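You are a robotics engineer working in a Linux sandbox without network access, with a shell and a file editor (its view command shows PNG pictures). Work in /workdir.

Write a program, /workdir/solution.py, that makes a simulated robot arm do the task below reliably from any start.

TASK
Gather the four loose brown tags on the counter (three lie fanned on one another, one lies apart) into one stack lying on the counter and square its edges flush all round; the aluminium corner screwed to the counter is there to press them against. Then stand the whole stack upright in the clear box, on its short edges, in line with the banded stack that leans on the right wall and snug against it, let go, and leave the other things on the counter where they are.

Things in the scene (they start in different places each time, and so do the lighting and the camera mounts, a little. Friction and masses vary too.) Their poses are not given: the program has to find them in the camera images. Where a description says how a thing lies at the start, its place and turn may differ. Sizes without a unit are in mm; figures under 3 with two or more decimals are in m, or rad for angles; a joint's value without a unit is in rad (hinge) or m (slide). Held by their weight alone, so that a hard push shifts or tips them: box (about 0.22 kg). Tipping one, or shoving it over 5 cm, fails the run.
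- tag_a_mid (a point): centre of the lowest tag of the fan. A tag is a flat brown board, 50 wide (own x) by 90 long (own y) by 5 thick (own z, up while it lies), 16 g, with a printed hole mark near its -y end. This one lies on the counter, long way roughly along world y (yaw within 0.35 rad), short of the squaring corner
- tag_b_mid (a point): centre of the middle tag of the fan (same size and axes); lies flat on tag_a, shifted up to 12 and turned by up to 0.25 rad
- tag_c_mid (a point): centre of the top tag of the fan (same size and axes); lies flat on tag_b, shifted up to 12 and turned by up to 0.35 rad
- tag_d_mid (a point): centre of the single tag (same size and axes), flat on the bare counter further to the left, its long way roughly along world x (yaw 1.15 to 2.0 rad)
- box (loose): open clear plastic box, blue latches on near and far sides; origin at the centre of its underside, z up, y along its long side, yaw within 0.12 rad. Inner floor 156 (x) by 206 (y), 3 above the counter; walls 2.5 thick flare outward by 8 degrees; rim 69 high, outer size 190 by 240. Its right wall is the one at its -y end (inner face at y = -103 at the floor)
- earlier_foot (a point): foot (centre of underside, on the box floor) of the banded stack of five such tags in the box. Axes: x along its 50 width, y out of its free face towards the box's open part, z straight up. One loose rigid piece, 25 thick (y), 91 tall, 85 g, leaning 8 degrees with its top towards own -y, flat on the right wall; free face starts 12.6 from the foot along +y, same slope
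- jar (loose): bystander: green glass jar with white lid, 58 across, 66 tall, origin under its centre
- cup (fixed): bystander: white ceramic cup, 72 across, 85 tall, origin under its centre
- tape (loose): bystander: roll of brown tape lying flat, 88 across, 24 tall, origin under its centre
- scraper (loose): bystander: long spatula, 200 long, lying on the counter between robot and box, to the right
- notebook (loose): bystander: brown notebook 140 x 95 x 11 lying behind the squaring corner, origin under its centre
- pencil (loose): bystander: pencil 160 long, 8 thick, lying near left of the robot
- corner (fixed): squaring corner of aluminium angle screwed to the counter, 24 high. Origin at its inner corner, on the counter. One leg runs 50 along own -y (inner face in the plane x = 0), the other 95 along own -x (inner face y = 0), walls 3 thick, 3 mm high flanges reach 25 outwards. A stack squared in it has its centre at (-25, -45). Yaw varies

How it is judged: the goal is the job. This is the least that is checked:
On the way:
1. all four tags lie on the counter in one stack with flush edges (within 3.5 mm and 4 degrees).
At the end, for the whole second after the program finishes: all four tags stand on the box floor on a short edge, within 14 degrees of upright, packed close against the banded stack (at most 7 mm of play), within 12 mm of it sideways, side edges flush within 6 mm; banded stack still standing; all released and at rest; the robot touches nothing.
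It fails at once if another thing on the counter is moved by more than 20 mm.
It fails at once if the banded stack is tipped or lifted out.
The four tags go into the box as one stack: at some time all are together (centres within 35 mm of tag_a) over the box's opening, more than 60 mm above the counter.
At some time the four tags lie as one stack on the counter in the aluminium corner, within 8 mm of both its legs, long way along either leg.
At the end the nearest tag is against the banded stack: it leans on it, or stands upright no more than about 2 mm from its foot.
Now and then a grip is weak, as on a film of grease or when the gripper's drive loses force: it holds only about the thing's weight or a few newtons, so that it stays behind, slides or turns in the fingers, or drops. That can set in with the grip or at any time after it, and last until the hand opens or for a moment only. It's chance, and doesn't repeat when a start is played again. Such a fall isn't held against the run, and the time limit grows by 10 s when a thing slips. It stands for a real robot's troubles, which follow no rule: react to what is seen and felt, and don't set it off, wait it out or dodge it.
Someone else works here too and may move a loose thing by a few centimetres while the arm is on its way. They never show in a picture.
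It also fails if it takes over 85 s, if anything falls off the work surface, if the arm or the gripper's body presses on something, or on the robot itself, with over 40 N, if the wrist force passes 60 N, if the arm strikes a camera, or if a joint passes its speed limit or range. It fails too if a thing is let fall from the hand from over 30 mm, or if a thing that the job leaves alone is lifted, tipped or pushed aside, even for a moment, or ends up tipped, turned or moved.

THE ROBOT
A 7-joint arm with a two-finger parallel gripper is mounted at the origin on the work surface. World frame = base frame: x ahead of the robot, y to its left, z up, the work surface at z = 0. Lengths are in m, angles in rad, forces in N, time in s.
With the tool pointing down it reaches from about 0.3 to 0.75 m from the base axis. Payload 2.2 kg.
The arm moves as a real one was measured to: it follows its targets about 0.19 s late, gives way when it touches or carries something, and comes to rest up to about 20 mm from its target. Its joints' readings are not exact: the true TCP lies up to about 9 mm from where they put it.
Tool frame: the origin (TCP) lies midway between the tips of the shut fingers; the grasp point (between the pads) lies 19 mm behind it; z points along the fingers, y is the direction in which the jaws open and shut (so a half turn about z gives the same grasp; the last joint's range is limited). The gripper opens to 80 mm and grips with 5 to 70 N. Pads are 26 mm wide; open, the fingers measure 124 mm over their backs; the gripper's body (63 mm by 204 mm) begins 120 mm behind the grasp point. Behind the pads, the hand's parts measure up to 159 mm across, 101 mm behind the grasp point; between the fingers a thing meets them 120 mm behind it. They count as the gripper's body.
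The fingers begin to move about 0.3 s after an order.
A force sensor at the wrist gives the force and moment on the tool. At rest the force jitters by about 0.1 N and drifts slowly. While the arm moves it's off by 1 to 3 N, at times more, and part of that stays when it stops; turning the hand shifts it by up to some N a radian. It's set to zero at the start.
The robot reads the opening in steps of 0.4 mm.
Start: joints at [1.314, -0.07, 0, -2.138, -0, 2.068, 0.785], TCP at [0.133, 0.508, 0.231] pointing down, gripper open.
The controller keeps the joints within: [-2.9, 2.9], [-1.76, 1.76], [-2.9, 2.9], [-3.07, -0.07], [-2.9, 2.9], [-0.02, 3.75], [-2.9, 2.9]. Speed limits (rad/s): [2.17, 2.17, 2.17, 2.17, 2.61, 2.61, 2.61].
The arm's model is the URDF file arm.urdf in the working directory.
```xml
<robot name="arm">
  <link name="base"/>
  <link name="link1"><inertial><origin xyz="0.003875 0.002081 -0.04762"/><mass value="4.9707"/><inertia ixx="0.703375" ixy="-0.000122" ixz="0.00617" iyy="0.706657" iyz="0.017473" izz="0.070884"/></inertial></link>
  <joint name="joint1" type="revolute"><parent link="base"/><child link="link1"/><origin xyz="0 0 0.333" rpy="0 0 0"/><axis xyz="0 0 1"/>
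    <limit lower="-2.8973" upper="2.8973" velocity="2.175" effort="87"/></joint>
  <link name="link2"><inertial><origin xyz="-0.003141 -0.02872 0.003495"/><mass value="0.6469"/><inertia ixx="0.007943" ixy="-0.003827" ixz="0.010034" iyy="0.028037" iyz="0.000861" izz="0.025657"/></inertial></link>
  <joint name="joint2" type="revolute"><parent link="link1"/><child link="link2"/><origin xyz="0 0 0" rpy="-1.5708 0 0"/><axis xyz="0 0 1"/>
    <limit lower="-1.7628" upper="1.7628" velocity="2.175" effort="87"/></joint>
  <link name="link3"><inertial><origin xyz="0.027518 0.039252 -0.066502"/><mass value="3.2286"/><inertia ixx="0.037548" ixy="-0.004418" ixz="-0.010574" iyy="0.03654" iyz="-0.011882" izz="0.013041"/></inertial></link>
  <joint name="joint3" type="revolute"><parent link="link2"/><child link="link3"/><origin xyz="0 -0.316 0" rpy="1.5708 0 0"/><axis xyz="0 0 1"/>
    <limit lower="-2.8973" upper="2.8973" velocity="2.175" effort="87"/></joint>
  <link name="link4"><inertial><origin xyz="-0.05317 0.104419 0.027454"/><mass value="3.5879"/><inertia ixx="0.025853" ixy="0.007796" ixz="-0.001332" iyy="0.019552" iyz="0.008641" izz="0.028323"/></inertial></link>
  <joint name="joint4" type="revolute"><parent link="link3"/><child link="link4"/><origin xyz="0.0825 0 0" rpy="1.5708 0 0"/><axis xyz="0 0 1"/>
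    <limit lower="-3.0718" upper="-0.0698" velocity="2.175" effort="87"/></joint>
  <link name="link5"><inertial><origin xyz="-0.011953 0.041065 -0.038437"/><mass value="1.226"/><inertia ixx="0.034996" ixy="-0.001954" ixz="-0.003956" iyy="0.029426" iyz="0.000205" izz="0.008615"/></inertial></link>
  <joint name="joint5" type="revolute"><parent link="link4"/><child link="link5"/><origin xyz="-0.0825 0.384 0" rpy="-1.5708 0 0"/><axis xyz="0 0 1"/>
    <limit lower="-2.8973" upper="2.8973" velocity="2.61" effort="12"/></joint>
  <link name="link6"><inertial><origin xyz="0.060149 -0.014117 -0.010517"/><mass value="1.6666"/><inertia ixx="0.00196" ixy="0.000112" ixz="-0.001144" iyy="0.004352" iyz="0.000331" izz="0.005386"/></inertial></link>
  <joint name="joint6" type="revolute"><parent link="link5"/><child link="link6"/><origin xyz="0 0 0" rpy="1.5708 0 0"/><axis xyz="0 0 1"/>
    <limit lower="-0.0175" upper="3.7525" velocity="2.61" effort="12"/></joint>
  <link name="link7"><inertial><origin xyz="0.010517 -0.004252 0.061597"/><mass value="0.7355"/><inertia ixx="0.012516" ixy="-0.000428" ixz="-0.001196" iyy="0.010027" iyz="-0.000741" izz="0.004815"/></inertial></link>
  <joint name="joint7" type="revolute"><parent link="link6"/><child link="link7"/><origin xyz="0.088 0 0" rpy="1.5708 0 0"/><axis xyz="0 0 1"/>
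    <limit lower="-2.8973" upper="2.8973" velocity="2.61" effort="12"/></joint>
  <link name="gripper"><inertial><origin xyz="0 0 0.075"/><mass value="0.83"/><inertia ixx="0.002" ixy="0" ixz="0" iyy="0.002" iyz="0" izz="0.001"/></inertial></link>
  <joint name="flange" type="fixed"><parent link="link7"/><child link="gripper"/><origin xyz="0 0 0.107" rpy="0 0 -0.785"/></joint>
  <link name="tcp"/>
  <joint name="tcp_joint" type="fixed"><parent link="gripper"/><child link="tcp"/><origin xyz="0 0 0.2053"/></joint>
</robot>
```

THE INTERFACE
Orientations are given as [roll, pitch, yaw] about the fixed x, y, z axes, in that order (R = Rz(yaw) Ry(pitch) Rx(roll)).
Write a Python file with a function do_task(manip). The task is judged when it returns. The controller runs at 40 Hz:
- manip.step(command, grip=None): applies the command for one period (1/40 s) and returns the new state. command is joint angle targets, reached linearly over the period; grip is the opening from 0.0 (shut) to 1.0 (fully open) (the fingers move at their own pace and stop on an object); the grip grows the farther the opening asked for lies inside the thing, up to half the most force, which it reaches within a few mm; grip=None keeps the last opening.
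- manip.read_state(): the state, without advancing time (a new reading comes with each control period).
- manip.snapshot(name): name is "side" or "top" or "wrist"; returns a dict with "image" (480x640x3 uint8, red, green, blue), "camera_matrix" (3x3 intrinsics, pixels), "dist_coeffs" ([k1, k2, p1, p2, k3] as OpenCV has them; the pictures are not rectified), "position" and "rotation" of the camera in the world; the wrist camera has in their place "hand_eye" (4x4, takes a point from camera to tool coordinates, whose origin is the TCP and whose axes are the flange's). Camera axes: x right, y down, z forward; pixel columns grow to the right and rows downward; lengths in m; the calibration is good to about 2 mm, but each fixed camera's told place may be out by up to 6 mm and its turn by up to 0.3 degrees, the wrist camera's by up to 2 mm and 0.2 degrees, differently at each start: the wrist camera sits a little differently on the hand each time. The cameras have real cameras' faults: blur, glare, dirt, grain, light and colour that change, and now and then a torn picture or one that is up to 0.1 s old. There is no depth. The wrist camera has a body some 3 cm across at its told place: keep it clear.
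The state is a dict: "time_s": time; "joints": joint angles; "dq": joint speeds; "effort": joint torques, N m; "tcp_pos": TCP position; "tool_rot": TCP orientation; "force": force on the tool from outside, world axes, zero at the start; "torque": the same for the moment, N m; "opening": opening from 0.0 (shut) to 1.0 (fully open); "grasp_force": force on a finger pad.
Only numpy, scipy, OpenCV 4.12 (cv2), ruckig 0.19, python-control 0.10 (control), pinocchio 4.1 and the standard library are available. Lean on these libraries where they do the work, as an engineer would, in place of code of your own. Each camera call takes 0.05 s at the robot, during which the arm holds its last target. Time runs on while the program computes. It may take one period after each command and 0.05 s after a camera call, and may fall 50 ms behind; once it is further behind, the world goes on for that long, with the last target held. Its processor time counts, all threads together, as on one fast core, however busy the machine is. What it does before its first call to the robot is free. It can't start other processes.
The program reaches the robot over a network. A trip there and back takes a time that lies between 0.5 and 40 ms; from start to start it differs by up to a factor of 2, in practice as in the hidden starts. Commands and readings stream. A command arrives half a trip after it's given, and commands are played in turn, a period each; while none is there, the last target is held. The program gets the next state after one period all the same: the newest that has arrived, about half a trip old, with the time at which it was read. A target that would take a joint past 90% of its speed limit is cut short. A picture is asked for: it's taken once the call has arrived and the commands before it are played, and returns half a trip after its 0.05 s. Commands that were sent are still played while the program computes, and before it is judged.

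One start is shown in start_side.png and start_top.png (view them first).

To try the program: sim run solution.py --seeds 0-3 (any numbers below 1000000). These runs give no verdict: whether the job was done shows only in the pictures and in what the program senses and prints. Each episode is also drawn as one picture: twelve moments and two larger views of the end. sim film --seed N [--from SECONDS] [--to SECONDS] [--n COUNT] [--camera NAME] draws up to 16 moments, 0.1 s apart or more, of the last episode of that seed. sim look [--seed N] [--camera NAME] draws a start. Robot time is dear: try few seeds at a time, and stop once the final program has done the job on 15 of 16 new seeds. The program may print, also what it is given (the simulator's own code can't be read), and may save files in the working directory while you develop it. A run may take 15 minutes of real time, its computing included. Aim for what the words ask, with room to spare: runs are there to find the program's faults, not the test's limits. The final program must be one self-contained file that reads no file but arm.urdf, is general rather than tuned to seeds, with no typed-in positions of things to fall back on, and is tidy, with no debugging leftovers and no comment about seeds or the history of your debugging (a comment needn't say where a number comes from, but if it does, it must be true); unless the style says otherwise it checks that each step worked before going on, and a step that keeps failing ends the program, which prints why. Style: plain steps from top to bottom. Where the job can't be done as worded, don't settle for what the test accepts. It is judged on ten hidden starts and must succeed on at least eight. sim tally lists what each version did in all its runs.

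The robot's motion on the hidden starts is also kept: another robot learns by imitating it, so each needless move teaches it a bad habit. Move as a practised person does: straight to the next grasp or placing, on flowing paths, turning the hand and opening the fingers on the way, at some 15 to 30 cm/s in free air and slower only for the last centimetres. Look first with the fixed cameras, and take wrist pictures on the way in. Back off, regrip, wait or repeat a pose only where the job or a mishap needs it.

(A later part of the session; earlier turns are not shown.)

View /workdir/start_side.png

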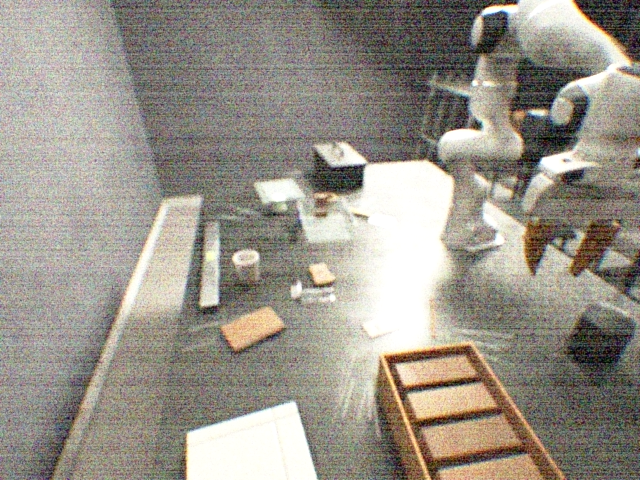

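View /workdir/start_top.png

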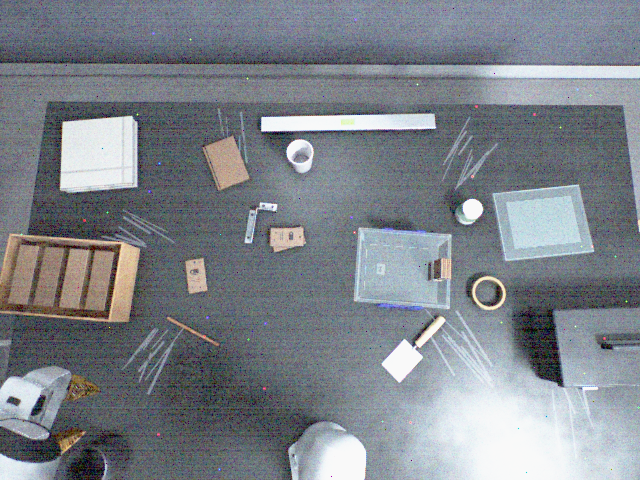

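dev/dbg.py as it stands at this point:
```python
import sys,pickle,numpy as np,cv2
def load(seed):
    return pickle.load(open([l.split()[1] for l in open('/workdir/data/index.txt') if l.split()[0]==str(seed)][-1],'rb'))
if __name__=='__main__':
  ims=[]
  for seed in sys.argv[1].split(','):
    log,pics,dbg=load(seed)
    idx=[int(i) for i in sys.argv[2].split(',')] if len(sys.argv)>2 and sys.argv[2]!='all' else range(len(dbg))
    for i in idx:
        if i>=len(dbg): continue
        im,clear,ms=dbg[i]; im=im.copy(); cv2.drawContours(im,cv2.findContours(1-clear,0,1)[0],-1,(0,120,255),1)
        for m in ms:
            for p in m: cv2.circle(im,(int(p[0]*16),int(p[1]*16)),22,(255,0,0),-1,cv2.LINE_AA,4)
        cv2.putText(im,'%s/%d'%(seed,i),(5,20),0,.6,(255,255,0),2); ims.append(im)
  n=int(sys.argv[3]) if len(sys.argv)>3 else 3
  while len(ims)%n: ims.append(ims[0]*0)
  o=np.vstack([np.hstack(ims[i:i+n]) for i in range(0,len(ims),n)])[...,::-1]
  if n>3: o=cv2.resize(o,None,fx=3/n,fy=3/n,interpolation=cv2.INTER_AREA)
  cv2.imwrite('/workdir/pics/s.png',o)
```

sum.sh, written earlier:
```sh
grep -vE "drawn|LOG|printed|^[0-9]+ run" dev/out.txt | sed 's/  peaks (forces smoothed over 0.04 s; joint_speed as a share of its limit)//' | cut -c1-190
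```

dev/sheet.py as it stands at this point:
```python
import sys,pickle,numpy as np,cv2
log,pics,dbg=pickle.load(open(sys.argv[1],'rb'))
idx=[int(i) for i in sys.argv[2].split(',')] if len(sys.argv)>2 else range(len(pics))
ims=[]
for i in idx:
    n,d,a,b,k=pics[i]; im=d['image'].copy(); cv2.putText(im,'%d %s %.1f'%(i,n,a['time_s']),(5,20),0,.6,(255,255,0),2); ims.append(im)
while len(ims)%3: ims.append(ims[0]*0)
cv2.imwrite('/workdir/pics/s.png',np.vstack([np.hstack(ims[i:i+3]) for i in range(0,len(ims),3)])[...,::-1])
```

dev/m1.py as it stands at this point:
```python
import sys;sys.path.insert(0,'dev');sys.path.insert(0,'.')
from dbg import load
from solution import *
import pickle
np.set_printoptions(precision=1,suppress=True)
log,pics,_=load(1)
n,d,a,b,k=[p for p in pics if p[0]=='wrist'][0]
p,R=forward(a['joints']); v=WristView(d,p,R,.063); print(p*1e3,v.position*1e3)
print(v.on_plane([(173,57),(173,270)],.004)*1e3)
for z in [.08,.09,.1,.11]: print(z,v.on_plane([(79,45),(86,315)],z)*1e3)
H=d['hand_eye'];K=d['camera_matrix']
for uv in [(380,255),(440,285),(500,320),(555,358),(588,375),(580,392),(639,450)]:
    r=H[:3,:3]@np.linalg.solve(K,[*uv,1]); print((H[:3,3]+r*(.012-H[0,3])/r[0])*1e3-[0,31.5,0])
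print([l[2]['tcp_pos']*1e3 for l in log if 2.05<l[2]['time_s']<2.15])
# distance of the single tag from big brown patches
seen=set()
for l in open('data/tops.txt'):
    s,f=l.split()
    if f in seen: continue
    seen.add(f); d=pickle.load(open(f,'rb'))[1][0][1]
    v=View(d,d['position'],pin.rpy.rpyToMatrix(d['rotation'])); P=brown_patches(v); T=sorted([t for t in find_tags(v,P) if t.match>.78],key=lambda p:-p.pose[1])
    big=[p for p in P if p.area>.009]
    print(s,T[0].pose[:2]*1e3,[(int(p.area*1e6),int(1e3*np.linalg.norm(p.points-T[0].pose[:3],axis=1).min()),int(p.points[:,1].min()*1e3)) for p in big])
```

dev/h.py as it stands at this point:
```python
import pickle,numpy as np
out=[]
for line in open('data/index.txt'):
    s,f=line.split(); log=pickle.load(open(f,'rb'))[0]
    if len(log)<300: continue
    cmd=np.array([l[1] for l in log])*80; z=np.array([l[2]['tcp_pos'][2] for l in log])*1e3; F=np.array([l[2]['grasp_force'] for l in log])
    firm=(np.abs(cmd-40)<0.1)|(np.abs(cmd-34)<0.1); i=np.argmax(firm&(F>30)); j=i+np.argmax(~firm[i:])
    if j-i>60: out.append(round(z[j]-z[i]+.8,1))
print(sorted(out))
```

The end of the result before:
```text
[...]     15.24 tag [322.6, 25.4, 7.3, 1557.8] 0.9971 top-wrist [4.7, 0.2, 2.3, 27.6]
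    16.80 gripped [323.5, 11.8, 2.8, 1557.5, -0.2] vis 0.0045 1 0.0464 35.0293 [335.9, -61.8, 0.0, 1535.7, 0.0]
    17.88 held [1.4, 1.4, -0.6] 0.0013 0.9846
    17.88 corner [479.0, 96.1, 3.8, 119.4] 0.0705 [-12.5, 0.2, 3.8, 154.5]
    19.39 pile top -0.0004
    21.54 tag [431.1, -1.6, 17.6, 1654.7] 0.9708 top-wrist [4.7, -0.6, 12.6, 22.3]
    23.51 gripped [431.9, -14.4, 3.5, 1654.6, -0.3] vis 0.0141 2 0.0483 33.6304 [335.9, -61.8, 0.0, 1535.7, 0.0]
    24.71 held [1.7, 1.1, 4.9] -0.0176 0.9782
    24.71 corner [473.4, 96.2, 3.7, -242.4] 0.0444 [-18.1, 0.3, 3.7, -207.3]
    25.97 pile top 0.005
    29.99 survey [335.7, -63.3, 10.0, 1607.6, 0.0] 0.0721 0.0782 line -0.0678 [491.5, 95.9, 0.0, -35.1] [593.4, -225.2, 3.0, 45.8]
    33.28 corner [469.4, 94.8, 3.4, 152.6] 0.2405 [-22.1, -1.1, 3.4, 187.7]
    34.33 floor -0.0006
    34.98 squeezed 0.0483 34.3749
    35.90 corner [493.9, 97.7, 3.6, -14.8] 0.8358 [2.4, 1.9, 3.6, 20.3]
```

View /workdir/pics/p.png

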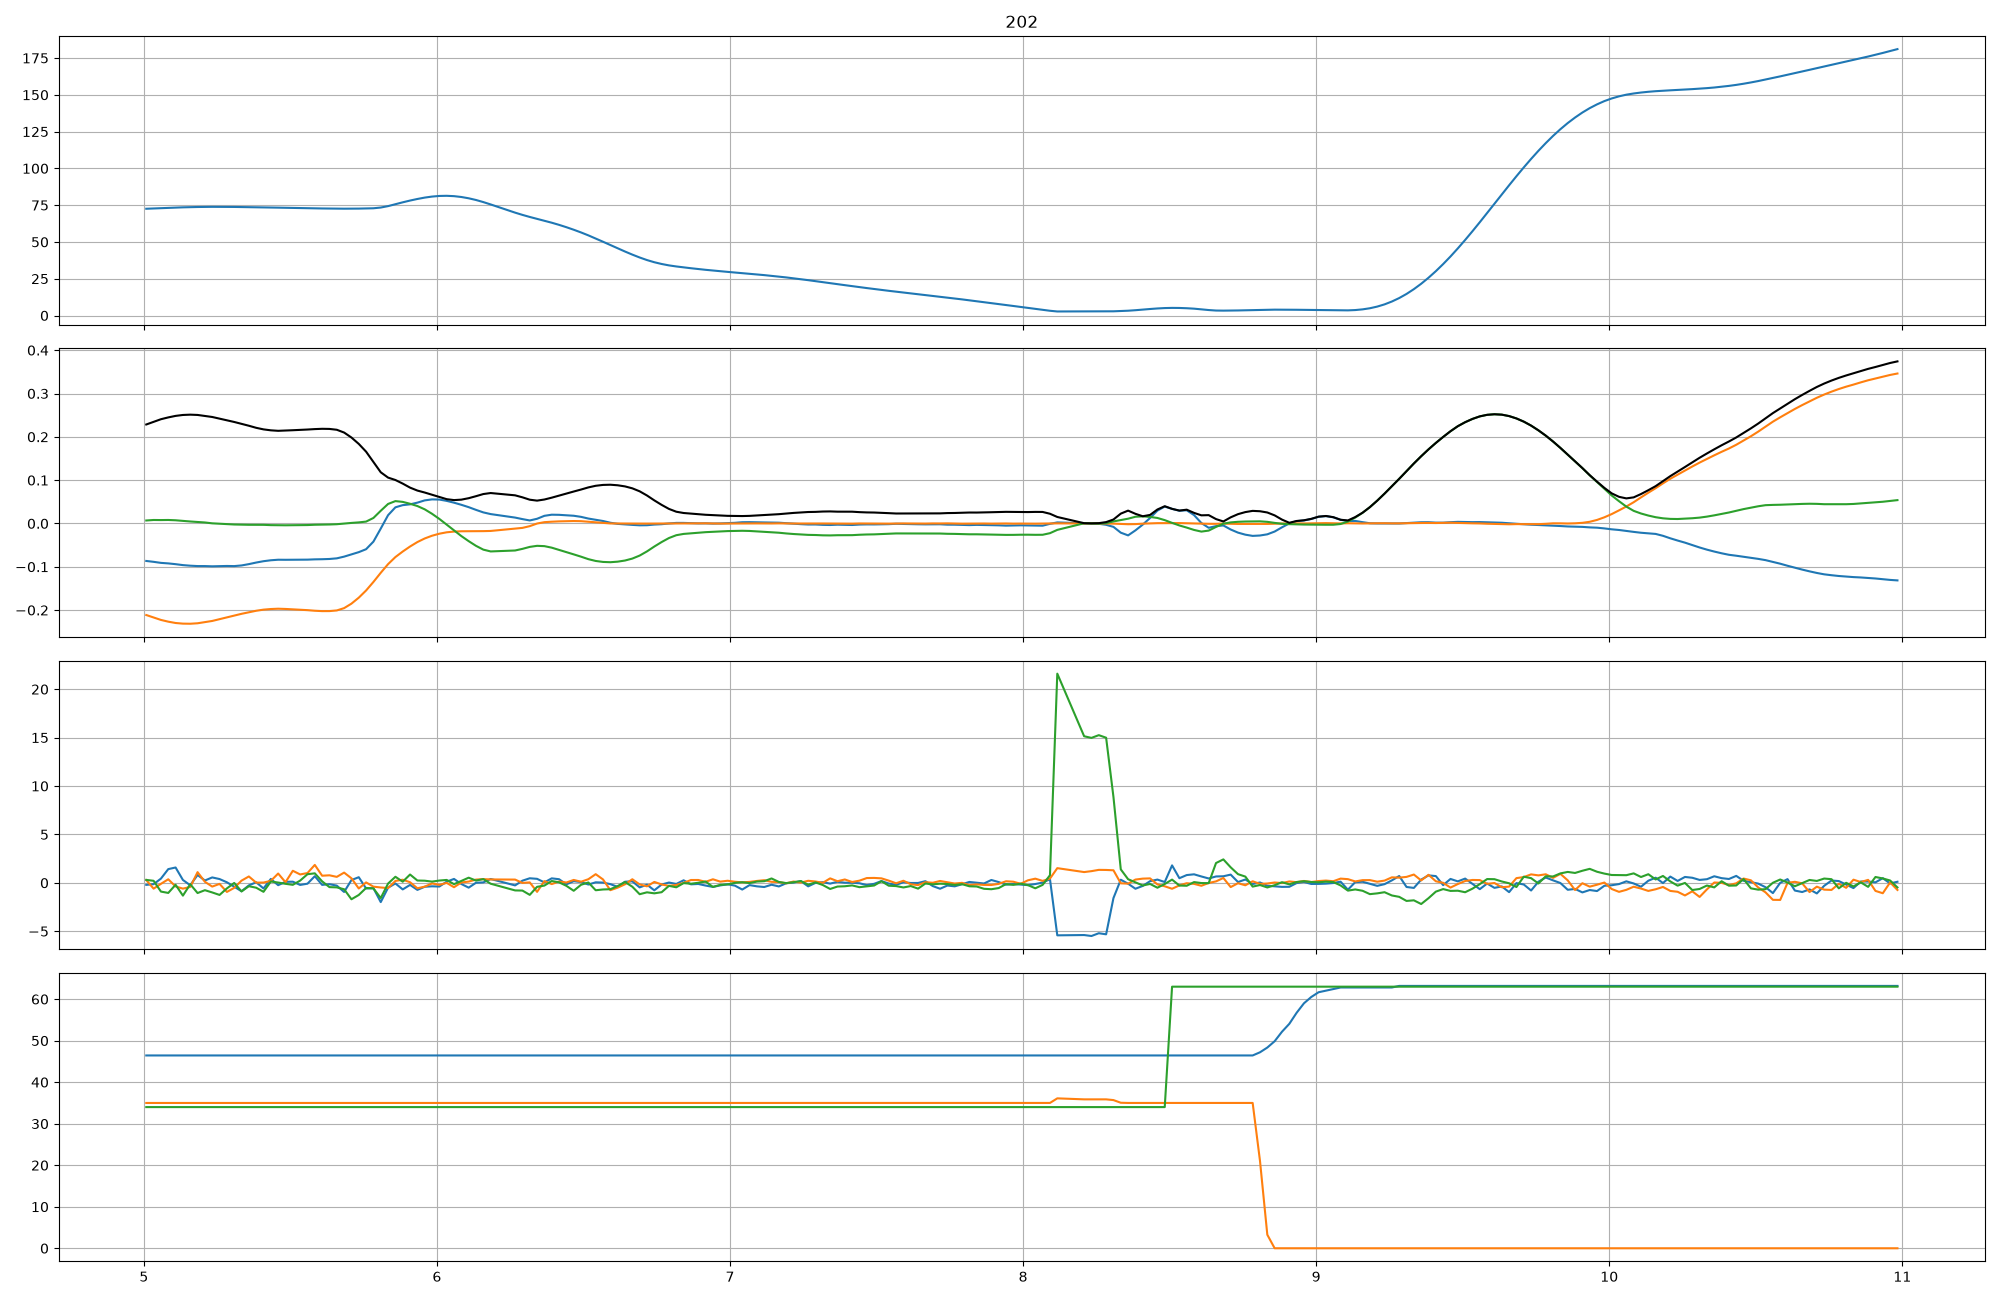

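```bash
cd /workdir && cat > dev/t202.py <<'EOF'
import sys,pickle;sys.path.insert(0,'dev')
from dbg import load
exec(open('solution.py').read())
def V(shot): return View(shot, shot["position"], pin.rpy.rpyToMatrix(np.array(shot["rotation"])))
class FA:
    def top_view(s,n=1): return s.v
a=FA(); a.v=v=V(load(202)[1][0][1]); sc=Scene(); look_over_counter(a,sc)
sv=Survey(v); fan=min(sv.piles()[:2],key=lambda p:np.linalg.norm((p.pose-sc.corner)[:2]))
print('fan',local(sc.corner,fan.pose[:3]),'cup pts',len(sv.cup_by(sc.corner)),'bulky',len(sv.bulky(fan.warmth)))
d=np.linalg.norm(sc.obstacles-fan.pose[:3],axis=1); print(d.min(),local(sc.corner,sc.obstacles[d.argmin()]),'box',local(sc.corner,place(sc.box,[(-.095,.12,0),(.095,.12,0)])))
g=pile_grip(fan,sc.corner); print(local(sc.corner,g.hand[:3]),g.opening,g.ahead)
im=v.image.copy()
for p in v.project(place(sc.box,RIM_EDGES[:,0])): cv2.circle(im,(int(p[0]),int(p[1])),0,(255,0,0),-1)
u=v.project(sc.corner[:3]).astype(int); cv2.imwrite('pics/s.png',cv2.resize(im[u[1]-130:u[1]+80,u[0]-70:u[0]+210],None,fx=4,fy=4,interpolation=cv2.INTER_CUBIC)[...,::-1])
rows=[];seen=set()
for l in list(open('data/tops.txt'))+list(open('data/index.txt')):
    s,f=l.split()
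    if s in seen: continue
    seen.add(s); a.v=v=V(pickle.load(open(f,'rb'))[1][0][1]); sc=Scene(); look_over_counter(a,sc)
    fan=min(Survey(v).piles()[:2],key=lambda p:np.linalg.norm((p.pose-sc.corner)[:2]))
    rim=place(sc.box,RIM_EDGES[:,0])*(1,1,0); x,y,_=local(sc.corner,fan.pose[:3])
    rows.append((round(np.linalg.norm(rim-fan.pose[:3],axis=1).min()*1e3),s,sc.pile is not None,round(x*1e3),round(y*1e3),round(working_line(sc)*1e3)))
print(len(rows),sorted(rows)[:10],[r for r in rows if not r[2]])
EOF
python3 dev/t202.py; bash dev/sum.sh | tail -18
```

View /workdir/pics/s.png

```text
fan [-0.06552993 -0.09377108  0.00999999] cup pts 32 bulky 3711
0.03606423931988311 [-4.22512912e-02 -6.81052572e-02 -5.16748682e-09] box [[ 8.63404314e-03 -1.27257341e-01  5.92702543e-08]
 [ 1.97994176e-01 -1.11677223e-01  5.92702543e-08]]
[-0.06445097 -0.11622484  0.00999999] 0.07461789069197364 0.08210729538286349
73 [(82, '202', False, -66, -94, -68), (84, '106', True, -82, -76, -25), (84, '43', True, -69, -92, -25), (86, '105', True, -66, -88, -25), (94, '26', True, -73, -79, -68), (95, '15', True, -60, -89, -25), (96, '107', True, -69, -97, -39), (101, '14', True, -81, -90, -25), (108, '39', True, -71, -89, -25), (115, '23', True, -74, -96, -25)] [(440, '9', False, -89, 85, -68), (201, '47', False, -68, -88, -68), (82, '202', False, -66, -94, -68)]
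    25.97 pile top 0.005
    29.99 survey [335.7, -63.3, 10.0, 1607.6, 0.0] 0.0721 0.0782 line -0.0678 [491.5, 95.9, 0.0, -35.1] [593.4, -225.2, 3.0, 45.8]
    33.28 corner [469.4, 94.8, 3.4, 152.6] 0.2405 [-22.1, -1.1, 3.4, 187.7]
    34.33 floor -0.0006
    34.98 squeezed 0.0483 34.3749
    35.90 corner [493.9, 97.7, 3.6, -14.8] 0.8358 [2.4, 1.9, 3.6, 20.3]
    38.03 pushed True -0.0012
    40.04 pressed [-69.6, -77.4, 0.3] [-2.6, -9.0, 1.5] 0.0495 6.4474
    41.62 short leg [-24.7, -74.2, 1.1] [-1.2, -1.4, -0.3] 2.2514
    42.14 pressed [-24.6, -71.8, 0.8] [-0.0, -3.8, -0.2] 0.0495 2.2056
    45.49 tilt floor -0.0002
    46.05 gripped 0.0476 34.9623
    48.35 held [-4.7, 1.2, -0.5] 0.0194 0.7733 0.0476 34.8159
    48.35 face [599.8, -225.6, 6.2, 74.6] 0.9977 [6.4, -0.3, 0.0, 8.4]
    49.72 box floor 0.0045
    50.67 let go [0.2, -0.0, 0.3]
    51.47 end [-0.6, 1.9, -0.0] 0.0517 0.9341
    The stack stands in the box.
```

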